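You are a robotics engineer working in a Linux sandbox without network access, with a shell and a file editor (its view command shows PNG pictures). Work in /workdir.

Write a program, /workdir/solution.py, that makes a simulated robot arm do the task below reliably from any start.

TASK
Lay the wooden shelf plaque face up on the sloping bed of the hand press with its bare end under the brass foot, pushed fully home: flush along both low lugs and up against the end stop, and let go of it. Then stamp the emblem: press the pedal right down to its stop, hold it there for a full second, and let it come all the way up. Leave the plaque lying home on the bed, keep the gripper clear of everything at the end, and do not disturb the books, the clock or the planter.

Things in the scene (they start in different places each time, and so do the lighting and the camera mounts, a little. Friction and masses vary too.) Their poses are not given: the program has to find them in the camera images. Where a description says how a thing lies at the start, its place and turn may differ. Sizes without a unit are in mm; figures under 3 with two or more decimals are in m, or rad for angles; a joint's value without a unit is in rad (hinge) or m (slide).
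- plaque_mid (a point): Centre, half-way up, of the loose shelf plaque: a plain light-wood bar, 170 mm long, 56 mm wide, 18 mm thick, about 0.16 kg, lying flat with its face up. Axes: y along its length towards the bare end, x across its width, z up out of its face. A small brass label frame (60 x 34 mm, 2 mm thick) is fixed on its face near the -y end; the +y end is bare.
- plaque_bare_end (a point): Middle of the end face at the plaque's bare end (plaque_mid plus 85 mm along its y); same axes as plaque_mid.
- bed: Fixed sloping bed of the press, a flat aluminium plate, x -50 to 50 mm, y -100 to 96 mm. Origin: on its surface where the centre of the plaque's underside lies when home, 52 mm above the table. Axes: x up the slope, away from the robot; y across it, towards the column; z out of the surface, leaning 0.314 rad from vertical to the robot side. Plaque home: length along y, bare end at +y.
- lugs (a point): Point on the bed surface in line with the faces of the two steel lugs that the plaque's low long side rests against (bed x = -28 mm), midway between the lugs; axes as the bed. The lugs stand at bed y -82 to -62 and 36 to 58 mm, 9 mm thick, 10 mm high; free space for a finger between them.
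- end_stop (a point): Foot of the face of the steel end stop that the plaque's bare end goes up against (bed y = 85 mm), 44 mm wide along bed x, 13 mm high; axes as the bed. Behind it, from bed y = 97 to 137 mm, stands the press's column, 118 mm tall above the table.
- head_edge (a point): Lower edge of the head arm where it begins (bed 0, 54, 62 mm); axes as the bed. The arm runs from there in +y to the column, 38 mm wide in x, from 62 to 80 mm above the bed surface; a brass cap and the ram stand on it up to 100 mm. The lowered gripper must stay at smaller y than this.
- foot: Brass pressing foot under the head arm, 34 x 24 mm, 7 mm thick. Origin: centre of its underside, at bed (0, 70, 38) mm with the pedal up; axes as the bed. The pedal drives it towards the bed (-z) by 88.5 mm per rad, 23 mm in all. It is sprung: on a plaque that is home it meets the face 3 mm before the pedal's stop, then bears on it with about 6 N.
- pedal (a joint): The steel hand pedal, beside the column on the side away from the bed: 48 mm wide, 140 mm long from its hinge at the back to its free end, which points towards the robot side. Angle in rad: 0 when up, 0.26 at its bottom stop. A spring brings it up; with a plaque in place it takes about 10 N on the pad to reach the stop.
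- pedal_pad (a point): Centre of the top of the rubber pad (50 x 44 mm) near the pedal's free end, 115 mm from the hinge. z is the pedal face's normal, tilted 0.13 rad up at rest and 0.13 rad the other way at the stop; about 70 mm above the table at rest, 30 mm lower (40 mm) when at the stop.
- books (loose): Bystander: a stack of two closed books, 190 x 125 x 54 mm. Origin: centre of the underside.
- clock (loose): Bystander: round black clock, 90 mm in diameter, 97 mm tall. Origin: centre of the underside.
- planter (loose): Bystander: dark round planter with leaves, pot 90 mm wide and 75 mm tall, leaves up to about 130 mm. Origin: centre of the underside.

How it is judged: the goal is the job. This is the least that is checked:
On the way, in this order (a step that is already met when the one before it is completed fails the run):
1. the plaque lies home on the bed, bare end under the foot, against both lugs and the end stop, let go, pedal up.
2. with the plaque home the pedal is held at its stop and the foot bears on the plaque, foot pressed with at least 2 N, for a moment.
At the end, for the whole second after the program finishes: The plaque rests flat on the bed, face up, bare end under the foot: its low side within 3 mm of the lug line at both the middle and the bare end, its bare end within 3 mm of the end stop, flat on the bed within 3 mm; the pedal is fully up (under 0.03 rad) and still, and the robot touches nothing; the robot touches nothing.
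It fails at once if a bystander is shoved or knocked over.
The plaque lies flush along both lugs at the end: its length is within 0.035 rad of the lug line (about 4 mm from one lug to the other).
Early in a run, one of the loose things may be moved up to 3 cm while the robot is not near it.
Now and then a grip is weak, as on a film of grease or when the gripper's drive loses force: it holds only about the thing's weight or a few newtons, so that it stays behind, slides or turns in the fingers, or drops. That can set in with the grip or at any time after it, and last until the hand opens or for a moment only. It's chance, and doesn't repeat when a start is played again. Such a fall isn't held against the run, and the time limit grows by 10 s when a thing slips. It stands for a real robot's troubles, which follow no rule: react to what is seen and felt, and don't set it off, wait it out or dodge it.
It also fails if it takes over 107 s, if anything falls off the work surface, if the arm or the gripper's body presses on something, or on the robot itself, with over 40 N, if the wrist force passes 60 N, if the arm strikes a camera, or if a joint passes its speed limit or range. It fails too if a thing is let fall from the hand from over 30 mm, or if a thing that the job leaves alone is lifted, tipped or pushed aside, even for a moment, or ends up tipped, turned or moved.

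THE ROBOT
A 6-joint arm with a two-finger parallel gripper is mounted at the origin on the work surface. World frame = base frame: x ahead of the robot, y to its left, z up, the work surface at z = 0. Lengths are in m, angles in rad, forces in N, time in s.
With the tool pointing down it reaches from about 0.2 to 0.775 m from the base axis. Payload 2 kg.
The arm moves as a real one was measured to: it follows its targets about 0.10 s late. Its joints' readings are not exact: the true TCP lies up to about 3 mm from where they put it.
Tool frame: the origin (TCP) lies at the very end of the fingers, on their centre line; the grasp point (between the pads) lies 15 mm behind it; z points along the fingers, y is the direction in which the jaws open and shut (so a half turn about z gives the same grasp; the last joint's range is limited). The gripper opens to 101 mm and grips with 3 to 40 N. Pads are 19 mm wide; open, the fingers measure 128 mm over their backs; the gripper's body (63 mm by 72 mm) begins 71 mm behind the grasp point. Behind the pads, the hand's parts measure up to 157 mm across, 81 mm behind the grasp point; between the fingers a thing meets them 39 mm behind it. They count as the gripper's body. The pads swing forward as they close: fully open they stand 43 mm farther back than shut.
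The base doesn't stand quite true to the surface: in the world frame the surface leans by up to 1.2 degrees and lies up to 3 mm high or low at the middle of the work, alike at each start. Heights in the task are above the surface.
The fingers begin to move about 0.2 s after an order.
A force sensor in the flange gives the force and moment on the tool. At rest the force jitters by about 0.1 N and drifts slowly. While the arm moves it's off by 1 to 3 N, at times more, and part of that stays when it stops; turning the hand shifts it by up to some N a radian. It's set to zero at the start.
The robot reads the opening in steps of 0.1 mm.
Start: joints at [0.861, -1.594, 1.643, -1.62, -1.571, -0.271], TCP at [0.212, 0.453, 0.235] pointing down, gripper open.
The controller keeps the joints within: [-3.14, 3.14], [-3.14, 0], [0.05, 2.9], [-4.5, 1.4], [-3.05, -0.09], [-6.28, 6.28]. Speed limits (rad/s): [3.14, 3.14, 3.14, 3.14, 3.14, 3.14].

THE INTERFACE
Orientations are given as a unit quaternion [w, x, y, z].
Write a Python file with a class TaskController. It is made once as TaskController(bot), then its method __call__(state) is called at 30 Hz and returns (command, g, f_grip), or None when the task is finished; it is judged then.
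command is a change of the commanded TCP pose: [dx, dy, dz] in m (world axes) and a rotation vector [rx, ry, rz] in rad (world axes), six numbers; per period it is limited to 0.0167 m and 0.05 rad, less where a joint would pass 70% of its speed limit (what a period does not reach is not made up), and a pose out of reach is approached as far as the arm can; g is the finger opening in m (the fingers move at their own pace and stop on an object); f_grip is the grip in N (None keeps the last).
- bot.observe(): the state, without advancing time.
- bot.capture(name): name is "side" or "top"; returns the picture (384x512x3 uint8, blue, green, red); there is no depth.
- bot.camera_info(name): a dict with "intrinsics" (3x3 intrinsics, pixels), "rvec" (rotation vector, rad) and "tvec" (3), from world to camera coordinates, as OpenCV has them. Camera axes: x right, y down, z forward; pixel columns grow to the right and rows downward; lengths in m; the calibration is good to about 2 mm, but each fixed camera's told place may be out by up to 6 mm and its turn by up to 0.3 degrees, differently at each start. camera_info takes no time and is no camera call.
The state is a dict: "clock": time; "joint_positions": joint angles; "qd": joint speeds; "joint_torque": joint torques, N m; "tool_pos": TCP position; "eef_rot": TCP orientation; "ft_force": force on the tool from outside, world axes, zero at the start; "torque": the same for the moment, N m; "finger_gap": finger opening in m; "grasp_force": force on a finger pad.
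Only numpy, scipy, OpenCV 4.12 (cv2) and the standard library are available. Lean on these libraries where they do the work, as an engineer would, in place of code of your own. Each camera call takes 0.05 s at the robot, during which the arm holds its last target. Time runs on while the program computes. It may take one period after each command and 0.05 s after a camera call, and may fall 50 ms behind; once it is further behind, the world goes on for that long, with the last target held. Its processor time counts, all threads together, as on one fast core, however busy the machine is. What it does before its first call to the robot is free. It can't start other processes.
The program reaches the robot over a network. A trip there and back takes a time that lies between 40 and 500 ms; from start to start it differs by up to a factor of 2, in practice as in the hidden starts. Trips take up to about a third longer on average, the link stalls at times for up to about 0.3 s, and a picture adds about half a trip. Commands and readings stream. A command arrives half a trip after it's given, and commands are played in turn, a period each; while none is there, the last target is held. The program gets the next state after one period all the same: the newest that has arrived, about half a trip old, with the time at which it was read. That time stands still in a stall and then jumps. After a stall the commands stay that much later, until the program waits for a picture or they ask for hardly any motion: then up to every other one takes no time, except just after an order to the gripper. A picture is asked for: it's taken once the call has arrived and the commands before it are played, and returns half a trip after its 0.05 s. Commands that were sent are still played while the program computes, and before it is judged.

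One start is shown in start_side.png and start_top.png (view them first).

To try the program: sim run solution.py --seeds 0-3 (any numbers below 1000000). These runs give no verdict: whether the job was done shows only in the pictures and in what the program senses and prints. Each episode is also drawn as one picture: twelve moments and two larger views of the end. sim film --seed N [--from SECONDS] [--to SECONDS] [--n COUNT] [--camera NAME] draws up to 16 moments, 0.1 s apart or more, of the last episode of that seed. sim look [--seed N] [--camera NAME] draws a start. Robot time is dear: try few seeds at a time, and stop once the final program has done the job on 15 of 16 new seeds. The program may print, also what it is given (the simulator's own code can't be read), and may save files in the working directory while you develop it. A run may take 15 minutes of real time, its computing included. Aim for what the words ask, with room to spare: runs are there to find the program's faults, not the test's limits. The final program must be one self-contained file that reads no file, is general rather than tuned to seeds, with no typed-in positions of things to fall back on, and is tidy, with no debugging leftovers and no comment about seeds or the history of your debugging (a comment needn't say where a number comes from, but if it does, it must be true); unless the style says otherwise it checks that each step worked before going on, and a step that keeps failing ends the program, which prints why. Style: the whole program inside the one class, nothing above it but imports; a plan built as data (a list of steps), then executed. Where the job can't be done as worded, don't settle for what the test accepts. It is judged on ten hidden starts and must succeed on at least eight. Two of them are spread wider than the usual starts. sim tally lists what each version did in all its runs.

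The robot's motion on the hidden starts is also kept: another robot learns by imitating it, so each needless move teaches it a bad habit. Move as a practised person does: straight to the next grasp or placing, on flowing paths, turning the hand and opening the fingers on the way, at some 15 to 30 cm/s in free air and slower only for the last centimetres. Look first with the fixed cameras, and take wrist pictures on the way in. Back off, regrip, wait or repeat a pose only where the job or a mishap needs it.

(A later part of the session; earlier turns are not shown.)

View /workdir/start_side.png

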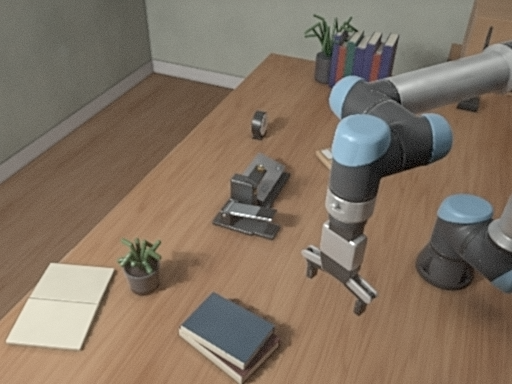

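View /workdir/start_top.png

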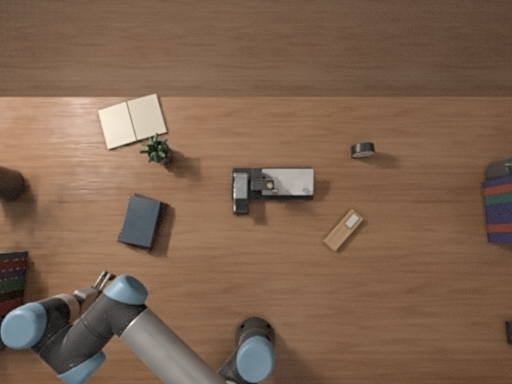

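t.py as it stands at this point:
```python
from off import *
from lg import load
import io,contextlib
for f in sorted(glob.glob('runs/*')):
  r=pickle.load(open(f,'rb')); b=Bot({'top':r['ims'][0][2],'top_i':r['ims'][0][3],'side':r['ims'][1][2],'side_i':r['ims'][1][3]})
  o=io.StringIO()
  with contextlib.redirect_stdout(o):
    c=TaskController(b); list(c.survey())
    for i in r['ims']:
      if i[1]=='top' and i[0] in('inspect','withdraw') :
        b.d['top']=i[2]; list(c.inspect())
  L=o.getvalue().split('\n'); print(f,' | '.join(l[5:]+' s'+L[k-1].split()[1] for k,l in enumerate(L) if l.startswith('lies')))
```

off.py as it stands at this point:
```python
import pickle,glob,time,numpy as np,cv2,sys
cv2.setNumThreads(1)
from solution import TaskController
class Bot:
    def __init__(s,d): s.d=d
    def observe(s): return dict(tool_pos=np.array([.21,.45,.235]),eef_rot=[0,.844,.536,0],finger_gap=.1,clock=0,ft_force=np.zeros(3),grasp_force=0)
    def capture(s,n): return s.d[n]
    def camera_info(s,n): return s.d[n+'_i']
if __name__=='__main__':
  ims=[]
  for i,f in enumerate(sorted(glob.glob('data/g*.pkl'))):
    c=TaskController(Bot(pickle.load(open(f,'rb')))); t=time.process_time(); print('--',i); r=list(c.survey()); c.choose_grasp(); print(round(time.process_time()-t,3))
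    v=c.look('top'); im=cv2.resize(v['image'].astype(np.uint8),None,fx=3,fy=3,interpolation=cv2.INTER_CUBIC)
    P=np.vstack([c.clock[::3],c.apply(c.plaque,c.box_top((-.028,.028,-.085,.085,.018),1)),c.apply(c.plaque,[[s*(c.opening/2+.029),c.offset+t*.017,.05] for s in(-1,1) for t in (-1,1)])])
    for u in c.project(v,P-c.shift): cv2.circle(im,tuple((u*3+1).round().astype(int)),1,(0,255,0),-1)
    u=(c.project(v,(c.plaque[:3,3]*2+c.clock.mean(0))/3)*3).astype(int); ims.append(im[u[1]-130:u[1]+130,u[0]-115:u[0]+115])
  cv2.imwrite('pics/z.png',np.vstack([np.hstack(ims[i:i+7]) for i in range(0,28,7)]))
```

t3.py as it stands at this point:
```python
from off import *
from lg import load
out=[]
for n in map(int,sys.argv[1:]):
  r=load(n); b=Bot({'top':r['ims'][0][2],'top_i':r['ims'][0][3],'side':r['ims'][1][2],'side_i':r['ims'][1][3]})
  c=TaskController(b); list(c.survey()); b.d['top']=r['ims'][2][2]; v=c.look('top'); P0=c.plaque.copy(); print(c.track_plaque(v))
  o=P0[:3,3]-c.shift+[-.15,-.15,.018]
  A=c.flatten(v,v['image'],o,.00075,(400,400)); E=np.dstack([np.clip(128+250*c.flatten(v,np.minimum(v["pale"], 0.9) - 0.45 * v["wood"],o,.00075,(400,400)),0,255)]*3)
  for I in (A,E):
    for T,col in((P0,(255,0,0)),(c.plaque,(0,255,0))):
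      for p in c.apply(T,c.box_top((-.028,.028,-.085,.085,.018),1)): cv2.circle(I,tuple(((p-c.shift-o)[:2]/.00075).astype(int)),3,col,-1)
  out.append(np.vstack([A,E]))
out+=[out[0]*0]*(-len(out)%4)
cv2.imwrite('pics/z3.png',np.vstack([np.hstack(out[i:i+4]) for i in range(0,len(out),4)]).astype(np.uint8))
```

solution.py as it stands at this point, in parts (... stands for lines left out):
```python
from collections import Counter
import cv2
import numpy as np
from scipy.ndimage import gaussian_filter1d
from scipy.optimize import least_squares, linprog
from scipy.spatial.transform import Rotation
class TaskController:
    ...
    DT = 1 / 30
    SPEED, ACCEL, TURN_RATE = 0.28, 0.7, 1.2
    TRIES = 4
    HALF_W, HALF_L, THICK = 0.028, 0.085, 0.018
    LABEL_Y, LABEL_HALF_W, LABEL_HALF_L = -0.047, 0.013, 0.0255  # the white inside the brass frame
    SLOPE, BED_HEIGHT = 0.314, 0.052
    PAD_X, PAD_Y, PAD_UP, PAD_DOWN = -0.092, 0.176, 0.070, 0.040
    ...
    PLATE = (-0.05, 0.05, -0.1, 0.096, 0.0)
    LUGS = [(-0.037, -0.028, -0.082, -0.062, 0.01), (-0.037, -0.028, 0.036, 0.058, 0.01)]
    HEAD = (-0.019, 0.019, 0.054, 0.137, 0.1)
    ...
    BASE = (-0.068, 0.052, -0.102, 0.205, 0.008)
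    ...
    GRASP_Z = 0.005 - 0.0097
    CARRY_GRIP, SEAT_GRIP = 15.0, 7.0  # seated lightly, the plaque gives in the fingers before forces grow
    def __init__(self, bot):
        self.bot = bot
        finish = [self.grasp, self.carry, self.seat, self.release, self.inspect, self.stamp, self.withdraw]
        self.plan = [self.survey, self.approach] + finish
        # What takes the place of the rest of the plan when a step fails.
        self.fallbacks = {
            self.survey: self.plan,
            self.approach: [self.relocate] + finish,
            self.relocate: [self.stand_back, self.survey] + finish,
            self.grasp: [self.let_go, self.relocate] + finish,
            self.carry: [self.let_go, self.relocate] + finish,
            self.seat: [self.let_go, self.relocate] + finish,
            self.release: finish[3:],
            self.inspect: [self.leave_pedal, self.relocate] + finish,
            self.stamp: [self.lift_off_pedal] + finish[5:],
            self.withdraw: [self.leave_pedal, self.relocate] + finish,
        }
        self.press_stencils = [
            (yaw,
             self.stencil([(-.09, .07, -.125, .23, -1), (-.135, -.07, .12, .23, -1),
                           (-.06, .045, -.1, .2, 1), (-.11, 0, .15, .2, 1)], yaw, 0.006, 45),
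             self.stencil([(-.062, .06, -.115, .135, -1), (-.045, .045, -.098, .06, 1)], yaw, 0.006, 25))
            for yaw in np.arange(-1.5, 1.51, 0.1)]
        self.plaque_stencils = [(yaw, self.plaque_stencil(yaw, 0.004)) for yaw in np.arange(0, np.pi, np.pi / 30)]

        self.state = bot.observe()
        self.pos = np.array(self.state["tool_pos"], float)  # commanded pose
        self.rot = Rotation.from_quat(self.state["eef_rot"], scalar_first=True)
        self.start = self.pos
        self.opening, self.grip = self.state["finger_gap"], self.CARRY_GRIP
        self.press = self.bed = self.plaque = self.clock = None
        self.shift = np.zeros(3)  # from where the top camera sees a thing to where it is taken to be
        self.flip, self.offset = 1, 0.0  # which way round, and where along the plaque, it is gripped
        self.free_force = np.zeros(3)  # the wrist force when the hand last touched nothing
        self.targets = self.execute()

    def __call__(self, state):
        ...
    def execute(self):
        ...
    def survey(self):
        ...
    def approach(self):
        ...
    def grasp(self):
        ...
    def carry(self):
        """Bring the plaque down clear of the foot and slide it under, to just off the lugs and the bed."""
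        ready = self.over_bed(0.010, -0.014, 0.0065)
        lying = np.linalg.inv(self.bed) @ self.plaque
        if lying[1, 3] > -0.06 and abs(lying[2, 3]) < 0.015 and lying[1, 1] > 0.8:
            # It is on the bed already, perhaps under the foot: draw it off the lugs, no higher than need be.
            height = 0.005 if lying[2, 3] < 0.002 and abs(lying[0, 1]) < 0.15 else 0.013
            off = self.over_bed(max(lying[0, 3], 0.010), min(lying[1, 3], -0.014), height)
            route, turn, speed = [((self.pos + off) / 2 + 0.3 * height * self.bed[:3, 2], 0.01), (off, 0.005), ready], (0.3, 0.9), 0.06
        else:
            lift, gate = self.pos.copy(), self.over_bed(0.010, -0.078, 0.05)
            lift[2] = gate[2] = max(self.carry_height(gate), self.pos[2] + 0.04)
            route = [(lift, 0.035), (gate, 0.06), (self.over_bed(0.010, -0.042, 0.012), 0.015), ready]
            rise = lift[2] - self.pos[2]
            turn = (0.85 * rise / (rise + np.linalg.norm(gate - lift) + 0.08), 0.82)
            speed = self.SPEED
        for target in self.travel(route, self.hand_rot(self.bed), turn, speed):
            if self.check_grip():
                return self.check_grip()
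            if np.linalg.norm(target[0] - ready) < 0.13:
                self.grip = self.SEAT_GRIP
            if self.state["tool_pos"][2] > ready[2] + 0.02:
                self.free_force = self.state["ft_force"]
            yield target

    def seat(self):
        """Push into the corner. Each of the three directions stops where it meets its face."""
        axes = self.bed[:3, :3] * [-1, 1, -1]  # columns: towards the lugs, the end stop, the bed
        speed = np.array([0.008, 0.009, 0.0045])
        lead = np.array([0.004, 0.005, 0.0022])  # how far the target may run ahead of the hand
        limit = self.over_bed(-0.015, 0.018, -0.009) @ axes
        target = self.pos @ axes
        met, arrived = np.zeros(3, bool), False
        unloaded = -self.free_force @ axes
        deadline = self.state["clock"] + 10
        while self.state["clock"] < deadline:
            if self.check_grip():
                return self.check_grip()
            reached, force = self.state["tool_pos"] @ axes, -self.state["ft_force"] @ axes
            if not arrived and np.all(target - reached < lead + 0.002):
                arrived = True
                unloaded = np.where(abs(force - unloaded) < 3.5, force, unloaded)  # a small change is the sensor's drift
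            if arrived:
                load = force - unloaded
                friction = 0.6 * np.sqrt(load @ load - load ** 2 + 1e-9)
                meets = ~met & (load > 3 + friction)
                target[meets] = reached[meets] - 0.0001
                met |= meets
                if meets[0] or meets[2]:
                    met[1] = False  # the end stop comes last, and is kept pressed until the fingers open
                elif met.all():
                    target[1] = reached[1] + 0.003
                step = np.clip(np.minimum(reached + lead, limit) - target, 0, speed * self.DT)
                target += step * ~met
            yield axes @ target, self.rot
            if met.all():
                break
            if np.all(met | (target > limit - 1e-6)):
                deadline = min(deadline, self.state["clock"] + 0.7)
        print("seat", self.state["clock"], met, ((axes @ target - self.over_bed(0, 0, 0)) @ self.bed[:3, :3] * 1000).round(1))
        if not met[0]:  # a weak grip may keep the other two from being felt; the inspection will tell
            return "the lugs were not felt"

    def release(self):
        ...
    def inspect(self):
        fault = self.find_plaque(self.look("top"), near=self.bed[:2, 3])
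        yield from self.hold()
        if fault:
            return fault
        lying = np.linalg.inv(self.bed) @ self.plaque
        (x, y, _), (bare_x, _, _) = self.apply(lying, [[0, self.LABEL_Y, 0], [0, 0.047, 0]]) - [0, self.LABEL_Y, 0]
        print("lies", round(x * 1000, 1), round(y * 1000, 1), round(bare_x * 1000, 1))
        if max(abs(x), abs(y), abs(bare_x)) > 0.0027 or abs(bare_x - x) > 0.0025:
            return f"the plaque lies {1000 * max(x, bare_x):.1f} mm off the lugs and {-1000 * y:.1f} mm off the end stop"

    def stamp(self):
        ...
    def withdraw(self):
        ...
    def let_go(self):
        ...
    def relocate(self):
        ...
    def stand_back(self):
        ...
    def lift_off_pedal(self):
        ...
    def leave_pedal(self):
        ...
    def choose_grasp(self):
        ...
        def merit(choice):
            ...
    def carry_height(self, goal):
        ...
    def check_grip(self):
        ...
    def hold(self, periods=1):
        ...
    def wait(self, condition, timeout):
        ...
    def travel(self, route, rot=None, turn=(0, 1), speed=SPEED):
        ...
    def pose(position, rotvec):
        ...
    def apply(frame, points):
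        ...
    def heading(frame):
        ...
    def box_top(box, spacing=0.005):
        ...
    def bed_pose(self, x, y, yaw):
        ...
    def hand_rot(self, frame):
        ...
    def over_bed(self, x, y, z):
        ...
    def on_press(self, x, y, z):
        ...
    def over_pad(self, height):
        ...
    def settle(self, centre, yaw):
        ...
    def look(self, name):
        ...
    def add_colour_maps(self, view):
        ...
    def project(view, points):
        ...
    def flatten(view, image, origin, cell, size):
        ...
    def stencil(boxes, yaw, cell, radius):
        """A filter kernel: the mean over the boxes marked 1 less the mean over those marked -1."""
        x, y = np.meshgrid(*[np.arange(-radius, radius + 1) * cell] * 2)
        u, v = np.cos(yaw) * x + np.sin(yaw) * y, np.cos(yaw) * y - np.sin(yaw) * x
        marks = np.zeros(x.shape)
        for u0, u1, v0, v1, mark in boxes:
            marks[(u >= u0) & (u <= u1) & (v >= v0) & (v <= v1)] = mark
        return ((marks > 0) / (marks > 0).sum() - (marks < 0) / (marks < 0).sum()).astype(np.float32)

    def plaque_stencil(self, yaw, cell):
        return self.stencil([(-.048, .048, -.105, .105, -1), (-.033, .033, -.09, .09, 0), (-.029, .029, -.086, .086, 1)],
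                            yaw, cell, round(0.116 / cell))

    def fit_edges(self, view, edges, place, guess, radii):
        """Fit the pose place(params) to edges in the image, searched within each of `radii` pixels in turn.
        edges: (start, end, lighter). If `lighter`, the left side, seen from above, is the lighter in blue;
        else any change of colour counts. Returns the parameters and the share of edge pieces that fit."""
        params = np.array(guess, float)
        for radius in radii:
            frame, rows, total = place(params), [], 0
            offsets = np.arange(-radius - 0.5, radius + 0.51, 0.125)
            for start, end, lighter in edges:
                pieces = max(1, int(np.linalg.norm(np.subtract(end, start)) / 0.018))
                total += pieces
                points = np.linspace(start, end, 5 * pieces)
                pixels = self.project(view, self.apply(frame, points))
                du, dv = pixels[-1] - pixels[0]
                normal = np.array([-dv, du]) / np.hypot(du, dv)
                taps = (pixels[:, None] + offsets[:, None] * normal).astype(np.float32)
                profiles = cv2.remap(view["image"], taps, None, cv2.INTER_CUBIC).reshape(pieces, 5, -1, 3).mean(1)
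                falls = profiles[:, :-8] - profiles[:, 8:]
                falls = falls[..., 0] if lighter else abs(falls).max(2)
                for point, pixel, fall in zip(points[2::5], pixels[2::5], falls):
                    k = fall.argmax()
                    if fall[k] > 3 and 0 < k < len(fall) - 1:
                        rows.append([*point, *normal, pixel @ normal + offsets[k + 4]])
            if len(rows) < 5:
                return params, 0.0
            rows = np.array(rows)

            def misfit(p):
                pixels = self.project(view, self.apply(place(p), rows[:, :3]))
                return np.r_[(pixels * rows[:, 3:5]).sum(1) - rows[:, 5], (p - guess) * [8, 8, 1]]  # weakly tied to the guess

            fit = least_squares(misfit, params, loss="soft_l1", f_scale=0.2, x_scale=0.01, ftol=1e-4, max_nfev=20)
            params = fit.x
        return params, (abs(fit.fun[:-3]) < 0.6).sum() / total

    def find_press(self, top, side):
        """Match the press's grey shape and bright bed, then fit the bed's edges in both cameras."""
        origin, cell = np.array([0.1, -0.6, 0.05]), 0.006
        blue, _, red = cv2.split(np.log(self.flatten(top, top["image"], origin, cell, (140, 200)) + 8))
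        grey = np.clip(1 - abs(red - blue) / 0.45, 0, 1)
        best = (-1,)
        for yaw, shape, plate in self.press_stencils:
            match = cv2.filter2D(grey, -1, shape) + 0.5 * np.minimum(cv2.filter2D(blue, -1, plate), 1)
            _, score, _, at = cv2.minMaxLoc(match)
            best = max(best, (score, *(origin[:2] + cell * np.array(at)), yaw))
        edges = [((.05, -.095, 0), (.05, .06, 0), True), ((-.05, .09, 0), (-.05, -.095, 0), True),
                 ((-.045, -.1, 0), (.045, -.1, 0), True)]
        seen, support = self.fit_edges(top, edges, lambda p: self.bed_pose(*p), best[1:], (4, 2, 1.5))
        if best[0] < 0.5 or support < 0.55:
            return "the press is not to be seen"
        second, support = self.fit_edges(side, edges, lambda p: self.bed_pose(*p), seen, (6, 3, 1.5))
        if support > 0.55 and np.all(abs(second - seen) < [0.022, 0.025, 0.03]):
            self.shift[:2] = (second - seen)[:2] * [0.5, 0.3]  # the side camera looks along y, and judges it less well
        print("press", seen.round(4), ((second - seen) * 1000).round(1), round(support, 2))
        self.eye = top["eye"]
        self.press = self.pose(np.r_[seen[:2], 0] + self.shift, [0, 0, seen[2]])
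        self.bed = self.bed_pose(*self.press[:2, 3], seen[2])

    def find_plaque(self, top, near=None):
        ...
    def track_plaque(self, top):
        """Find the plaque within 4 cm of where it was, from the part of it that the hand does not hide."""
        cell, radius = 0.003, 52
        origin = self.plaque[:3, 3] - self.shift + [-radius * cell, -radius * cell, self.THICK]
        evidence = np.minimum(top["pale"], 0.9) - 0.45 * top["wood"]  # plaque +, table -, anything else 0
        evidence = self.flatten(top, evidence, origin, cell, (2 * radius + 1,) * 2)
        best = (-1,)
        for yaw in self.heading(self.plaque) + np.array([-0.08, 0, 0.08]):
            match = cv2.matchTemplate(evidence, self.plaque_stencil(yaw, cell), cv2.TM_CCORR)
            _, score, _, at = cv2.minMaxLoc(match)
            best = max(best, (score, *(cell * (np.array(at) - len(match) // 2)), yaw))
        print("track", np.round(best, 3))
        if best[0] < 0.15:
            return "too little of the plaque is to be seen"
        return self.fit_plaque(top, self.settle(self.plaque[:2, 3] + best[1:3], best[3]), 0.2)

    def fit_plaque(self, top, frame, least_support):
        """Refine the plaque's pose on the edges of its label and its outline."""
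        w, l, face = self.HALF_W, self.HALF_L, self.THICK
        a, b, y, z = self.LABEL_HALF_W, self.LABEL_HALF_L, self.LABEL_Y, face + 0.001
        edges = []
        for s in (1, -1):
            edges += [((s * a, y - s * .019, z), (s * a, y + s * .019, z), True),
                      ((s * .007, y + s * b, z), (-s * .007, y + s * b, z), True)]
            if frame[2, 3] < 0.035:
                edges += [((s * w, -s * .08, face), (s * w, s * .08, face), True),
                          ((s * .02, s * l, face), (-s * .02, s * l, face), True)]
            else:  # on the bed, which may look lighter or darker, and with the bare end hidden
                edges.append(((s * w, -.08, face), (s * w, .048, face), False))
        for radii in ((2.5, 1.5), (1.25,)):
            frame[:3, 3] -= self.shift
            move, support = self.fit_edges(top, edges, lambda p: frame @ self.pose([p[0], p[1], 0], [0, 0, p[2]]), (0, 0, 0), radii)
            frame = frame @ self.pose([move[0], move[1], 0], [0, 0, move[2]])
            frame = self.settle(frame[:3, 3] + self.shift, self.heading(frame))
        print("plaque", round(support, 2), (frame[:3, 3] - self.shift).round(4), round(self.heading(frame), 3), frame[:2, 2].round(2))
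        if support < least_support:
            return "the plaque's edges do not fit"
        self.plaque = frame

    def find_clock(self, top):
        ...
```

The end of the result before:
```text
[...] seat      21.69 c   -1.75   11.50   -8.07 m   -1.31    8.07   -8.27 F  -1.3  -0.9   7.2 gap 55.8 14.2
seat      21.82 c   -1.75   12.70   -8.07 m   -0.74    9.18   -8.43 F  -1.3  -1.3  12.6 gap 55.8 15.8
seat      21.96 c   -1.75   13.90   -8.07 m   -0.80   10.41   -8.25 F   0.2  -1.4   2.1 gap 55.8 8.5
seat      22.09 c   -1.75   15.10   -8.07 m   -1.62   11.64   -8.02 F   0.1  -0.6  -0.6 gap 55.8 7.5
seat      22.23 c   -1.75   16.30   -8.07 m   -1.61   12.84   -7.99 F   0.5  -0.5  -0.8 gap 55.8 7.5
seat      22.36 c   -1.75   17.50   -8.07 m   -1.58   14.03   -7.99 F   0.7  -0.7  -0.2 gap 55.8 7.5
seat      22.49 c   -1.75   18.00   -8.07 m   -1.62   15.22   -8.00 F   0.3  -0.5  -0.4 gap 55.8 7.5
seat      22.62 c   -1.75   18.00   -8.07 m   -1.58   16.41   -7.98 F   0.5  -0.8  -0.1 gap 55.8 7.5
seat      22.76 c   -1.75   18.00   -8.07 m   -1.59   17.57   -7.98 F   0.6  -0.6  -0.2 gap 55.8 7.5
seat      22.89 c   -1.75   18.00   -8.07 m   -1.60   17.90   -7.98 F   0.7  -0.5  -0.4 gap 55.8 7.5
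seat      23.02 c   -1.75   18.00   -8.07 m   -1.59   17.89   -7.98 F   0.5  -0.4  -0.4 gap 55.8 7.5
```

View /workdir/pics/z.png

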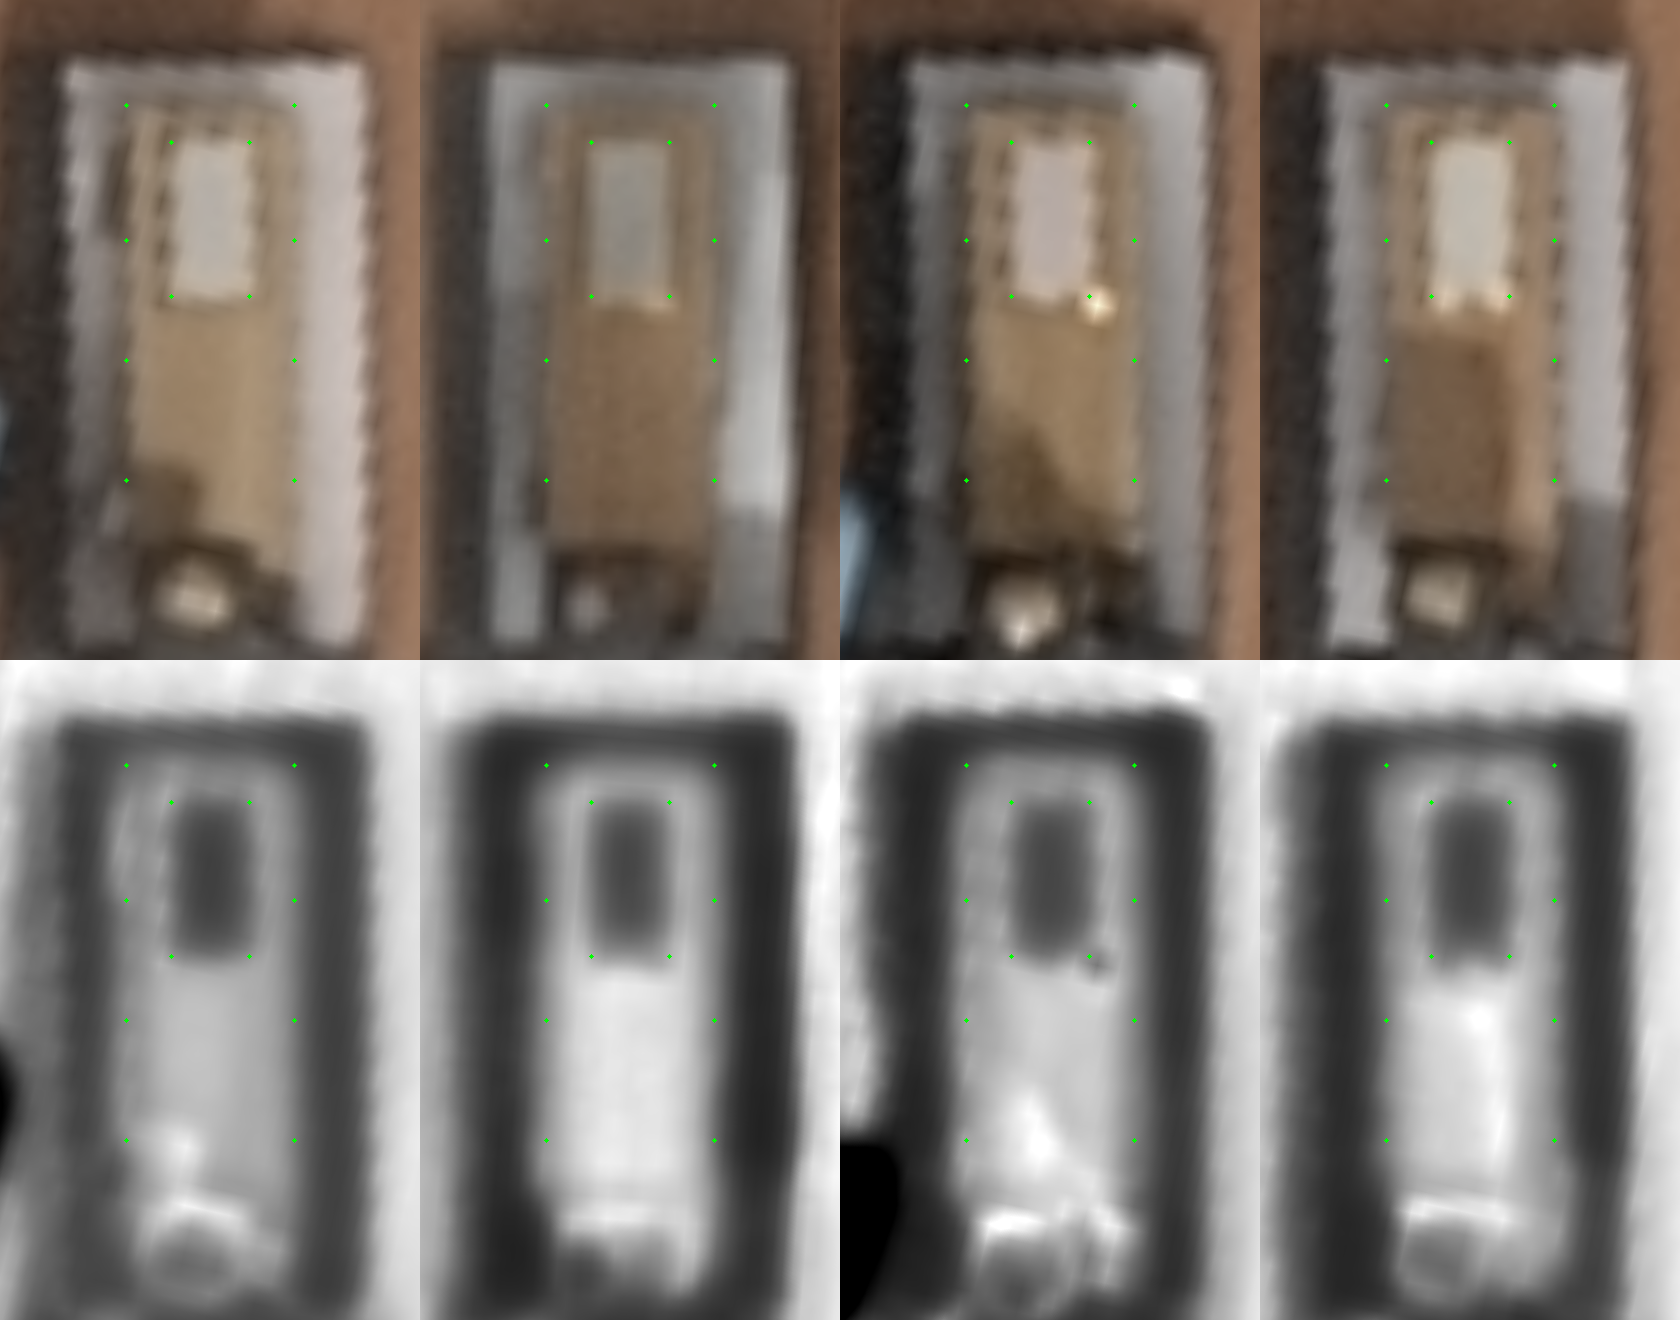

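```bash
cd /workdir; python3 - <<'E'
s=open('solution.py').read()
def rep(a,b):
    global s
    assert s.count(a)>=1,a
    s=s.replace(a,b)
def between(a,b,new):
    global s
    i=s.index(a); j=s.index(b,i); s=s[:i]+new+s[j:]
between("        w, l, face =","        for radii in ((2.5",'''        w, l = self.HALF_W, self.HALF_L
        a, b, y, z = self.LABEL_HALF_W, self.LABEL_HALF_L, self.LABEL_Y, self.THICK + 0.001
        eye = self.apply(np.linalg.inv(frame), self.eye)
        edges = []
        for s in (1, -1):
            # Where the camera sees a side of the plaque, the outline lies somewhere down that side.
            side, end = (self.THICK * (0.4 if shows else 1) for shows in s * eye[:2] > (w, l))
            edges += [((s * a, y - s * .019, z), (s * a, y + s * .019, z), True),
                      ((s * .007, y + s * b, z), (-s * .007, y + s * b, z), True)]
            if frame[2, 3] < 0.035:
                edges += [((s * w, -s * .08, side), (s * w, s * .08, side), True),
                          ((s * .02, s * l, end), (-s * .02, s * l, end), True)]
            else:  # on the bed, which may look lighter or darker, and with the bare end hidden
                edges.append(((s * w, -.08, side), (s * w, .048, side), False))
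''')
rep("over_bed(0.010,","over_bed(0.012,"); rep("max(lying[0, 3], 0.010)","max(lying[0, 3], 0.012)")
open('solution.py','w').write(s)
E
python3 t.py; python3 off.py | grep plaque | awk '{printf $2" "}'; python3 t3.py 53466 75401 56458 53894 92529 48192 78453 66346| grep -A1 track
```

View /workdir/pics/z3.png

```text
runs/r000.pkl 0.6 0.3 -1.5 s0.7
runs/r001.pkl 1.1 0.3 0.5 s0.95 | 1.2 0.3 0.4 s0.9
runs/r48192.pkl 1.7 1.3 4.0 s0.8 | 1.3 1.2 1.1 s0.7 | 0.9 1.4 -2.2 s0.65 | 1.1 1.2 -1.9 s0.7 | 1.5 1.4 4.4 s0.75 | 0.8 1.0 -2.9 s0.55
runs/r53466.pkl 0.5 0.7 0.1 s0.75 | 0.6 0.5 -0.3 s0.8
runs/r53894.pkl -0.0 1.9 1.5 s0.55 | 0.5 1.9 1.3 s0.65
runs/r56458.pkl 0.5 0.6 -0.5 s0.7 | 0.7 0.5 -0.4 s0.75
runs/r58745.pkl 0.4 0.8 1.3 s0.65 | 0.2 0.9 -0.1 s0.5
runs/r66346.pkl -0.4 -1.3 -0.4 s0.65 | -0.2 -1.5 0.1 s0.7 | -0.4 -0.8 0.1 s0.55 | -0.3 -1.1 -0.1 s0.55 | -0.0 -0.8 -0.6 s0.6 | -0.0 -0.2 -1.3 s0.7 | -0.3 -0.4 -0.3 s0.6
runs/r75401.pkl 1.8 0.1 1.4 s0.95 | 1.8 -0.1 1.9 s1.0
runs/r78453.pkl -0.3 0.4 -0.1 s1.0 | -0.3 0.2 -0.5 s1.0 | -0.4 -1.4 -0.0 s1.0 | -0.2 -1.4 -0.2 s1.0 | -0.4 -1.4 -0.6 s1.0
runs/r92002.pkl 0.1 -0.8 -0.8 s0.95 | 0.4 -1.0 -1.1 s0.9
runs/r92529.pkl 2.1 0.4 0.8 s0.85 | 2.2 0.7 0.5 s0.85
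1.0 1.0 1.0 1.0 1.0 1.0 0.96 1.0 1.0 1.0 1.0 1.0 0.96 1.0 1.0 1.0 1.0 1.0 0.96 1.0 1.0 1.0 1.0 0.96 1.0 1.0 1.0 1.0 track [0.58 0.02 0.   0.37]
plaque 1.0 [ 0.37 -0.39  0.  ] 0.366 [0. 0.]
--
track [ 0.52  0.01  0.01 -0.13]
plaque 0.54 [ 0.52 -0.26  0.  ] -0.196 [0. 0.]
--
track [ 0.55 -0.   -0.01  0.66]
plaque 0.81 [ 0.36 -0.41  0.  ] 0.66 [0. 0.]
--
track [ 0.52  0.   -0.01  0.07]
plaque 0.81 [ 0.49 -0.36  0.  ] 0.066 [0. 0.]
--
track [0.61 0.01 0.03 0.03]
plaque 0.92 [ 0.41 -0.3   0.  ] 0.028 [0. 0.]
--
track [0.45 0.   0.01 0.13]
plaque 0.62 [ 0.5  -0.28  0.  ] 0.128 [0. 0.]
--
track [ 0.47 -0.    0.03 -0.48]
plaque 0.58 [ 0.42 -0.31  0.  ] -0.547 [0. 0.]
--
track [ 0.37 -0.01  0.02 -0.33]
plaque 0.38 [ 0.53 -0.27  0.  ] -0.335 [0. 0.]
```

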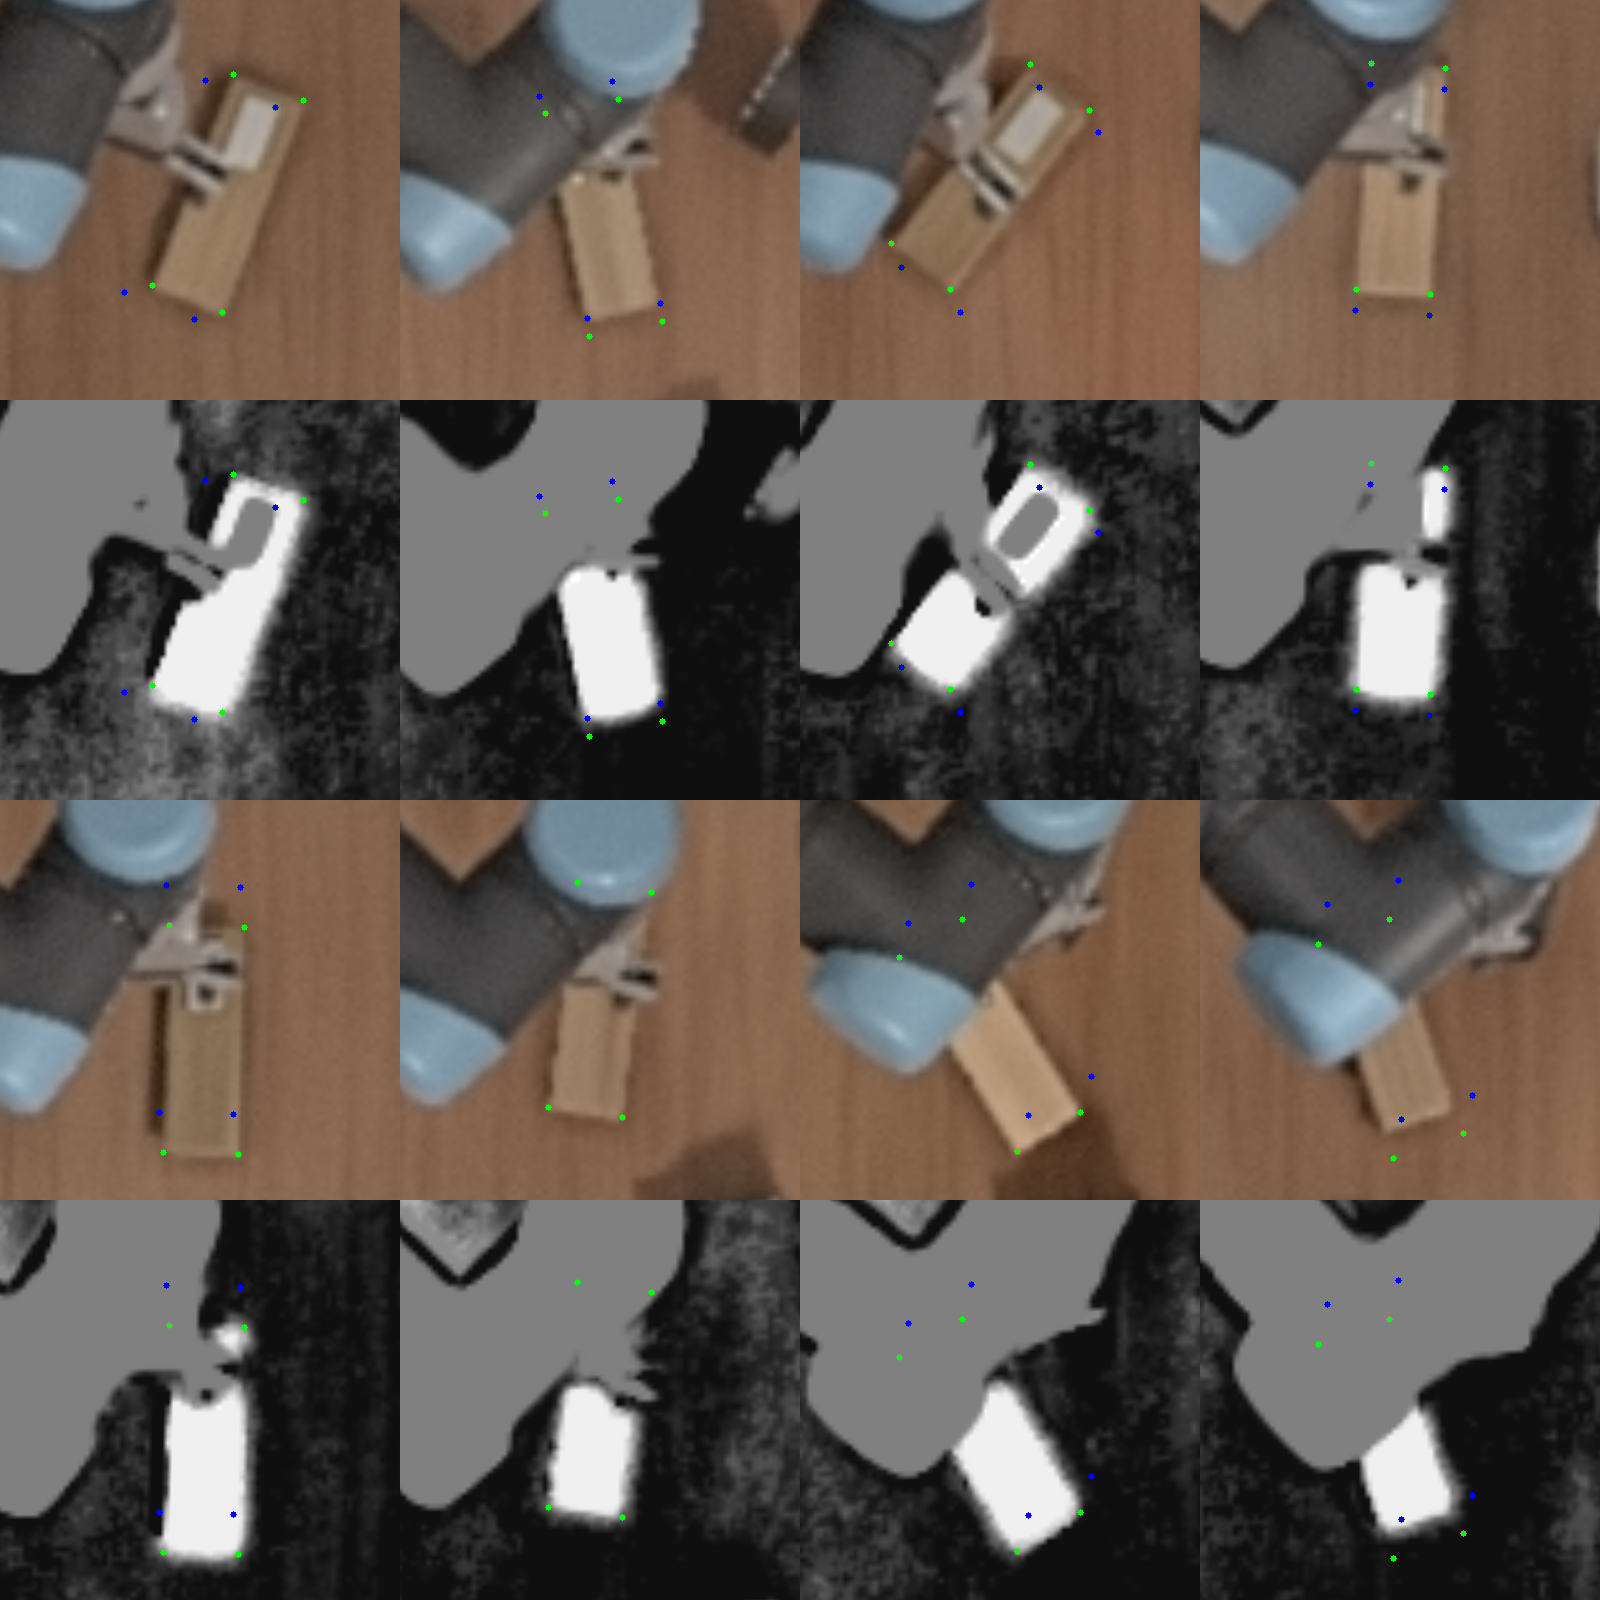

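```bash
cd /workdir; python3 - <<'E'
s=open('solution.py').read()
def rep(a,b):
    global s
    assert s.count(a)==1,a
    s=s.replace(a,b)
def between(a,b,new):
    global s
    i=s.index(a); j=s.index(b,i); s=s[:i]+new+s[j:]
between("    def plaque_stencil","    def fit_edges","")
rep("[(yaw, self.plaque_stencil(yaw, 0.004)) for yaw in np.arange(0, np.pi, np.pi / 30)]","""[
            (yaw, self.stencil([(-.048, .048, -.105, .105, -1), (-.033, .033, -.09, .09, 0),
                                (-.029, .029, -.086, .086, 1)], yaw, 0.004, 29))
            for yaw in np.arange(0, np.pi, np.pi / 30)]""")
rep("self.plaque_stencil(yaw, cell), cv2","self.stencil([(-.031, .031, -.089, .089, 1)], yaw, cell, 33), cv2")
rep("cell, radius = 0.003, 52","cell, radius = 0.003, 47")
rep("return ((marks > 0) / (marks > 0).sum() - (marks < 0) / (marks < 0).sum())","return ((marks > 0) / (marks > 0).sum() - (marks < 0) / max((marks < 0).sum(), 1))")
rep("best[0] < 0.15","best[0] < 0.08")
rep("place, guess, radii):","place, guess, radii, contrast):")
rep("fall[k] > 3 ","fall[k] > contrast ")
rep("(4, 2, 1.5))","(4, 2, 1.5), 6)"); rep("(6, 3, 1.5))","(6, 3, 1.5), 3)"); rep("(0, 0, 0), radii)","(0, 0, 0), radii, 6)")
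rep("if max(abs(x), abs(y), abs(bare_x)) > 0.0027 or abs(bare_x - x) > 0.0025:","""slack = 0.0029 if self.felt_home else 0.002  # the picture is good to about 1 mm, and poorer at the bare end
        if max(abs(x), -y) > slack or abs(bare_x - x) > 0.005:""")
rep("        if not met[0]:","        self.felt_home = met.all()\n        if not met[0]:")
rep("        self.targets = self.execute()","        self.felt_home = False\n        self.targets = self.execute()")
open('solution.py','w').write(s)
E
python3 t.py; python3 off.py | grep -e plaque -e press| awk '{printf ($1=="press")?$NF"/":$2" "}'; python3 t3.py 53466 75401 92002 53894 92529 48192 78453 66346| grep -A1 track
```

View /workdir/pics/z3.png

```text
runs/r000.pkl 0.6 0.3 -1.5 s0.7
runs/r001.pkl 1.1 0.3 0.5 s0.95 | 1.2 0.3 0.4 s0.9
runs/r48192.pkl 1.7 1.3 4.0 s0.8 | 1.3 1.2 1.1 s0.7 | 0.9 1.4 -2.2 s0.65 | 1.1 1.2 -1.9 s0.7 | 1.5 1.4 4.4 s0.75 | 0.8 1.0 -2.9 s0.55
runs/r53466.pkl 0.5 0.7 0.1 s0.75 | 0.6 0.5 -0.3 s0.8
runs/r53894.pkl -0.0 1.9 1.5 s0.55 | 0.5 1.9 1.3 s0.65
runs/r56458.pkl 0.5 0.6 -0.5 s0.7 | 0.7 0.5 -0.4 s0.75
runs/r58745.pkl 0.4 0.8 1.3 s0.65 | 0.2 0.9 -0.1 s0.5
runs/r66346.pkl -0.4 -1.3 -0.4 s0.65 | -0.2 -1.5 0.1 s0.7 | -0.4 -0.8 0.1 s0.55 | -0.3 -1.1 -0.1 s0.55 | -0.0 -0.8 -0.6 s0.6 | -0.0 -0.2 -1.3 s0.7 | -0.3 -0.4 -0.3 s0.6
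runs/r75401.pkl 1.8 0.1 1.4 s0.95 | 1.8 -0.1 1.9 s1.0
runs/r78453.pkl -0.3 0.4 -0.1 s1.0 | -0.3 0.2 -0.5 s1.0 | -0.4 -1.4 -0.0 s1.0 | -0.2 -1.4 -0.2 s1.0 | -0.4 -1.4 -0.6 s1.0
runs/r92002.pkl 0.1 -0.8 -0.8 s0.95 | 0.4 -1.0 -1.1 s0.9
runs/r92529.pkl 2.1 0.4 0.8 s0.85 | 2.2 0.7 0.5 s0.85
0.83/1.0 0.74/1.0 0.87/1.0 0.65/1.0 0.87/1.0 0.91/1.0 0.91/0.96 0.96/1.0 0.91/1.0 1.0/1.0 0.61/1.0 1.0/1.0 0.87/0.96 0.96/1.0 0.7/1.0 0.83/1.0 0.87/1.0 0.96/1.0 0.83/0.96 0.83/1.0 1.0/1.0 0.91/1.0 1.0/1.0 1.0/0.96 0.87/1.0 0.96/1.0 0.61/1.0 0.91/1.0 track [0.32 0.02 0.   0.37]
plaque 1.0 [ 0.37 -0.39  0.  ] 0.366 [0. 0.]
--
track [ 0.24  0.    0.   -0.21]
plaque 0.5 [ 0.52 -0.27  0.  ] -0.2 [0. 0.]
--
track [ 0.08 -0.01 -0.03 -0.91]
plaque 0.42 [ 0.47 -0.18  0.  ] -0.921 [0. 0.]
--
track [ 0.23  0.   -0.01  0.07]
plaque 0.81 [ 0.49 -0.36  0.  ] 0.065 [0. 0.]
--
track [0.25 0.01 0.03 0.03]
plaque 0.88 [ 0.41 -0.3   0.  ] 0.025 [0. 0.]
--
track [ 0.16 -0.   -0.    0.05]
plaque 0.58 [ 0.5  -0.28  0.  ] 0.132 [0. 0.]
--
track [ 0.24 -0.01  0.02 -0.56]
plaque 0.5 [ 0.42 -0.31  0.  ] -0.551 [0. 0.]
--
track [ 0.15 -0.01  0.01 -0.33]
plaque 0.38 [ 0.53 -0.29  0.  ] -0.32 [0. 0.]
```

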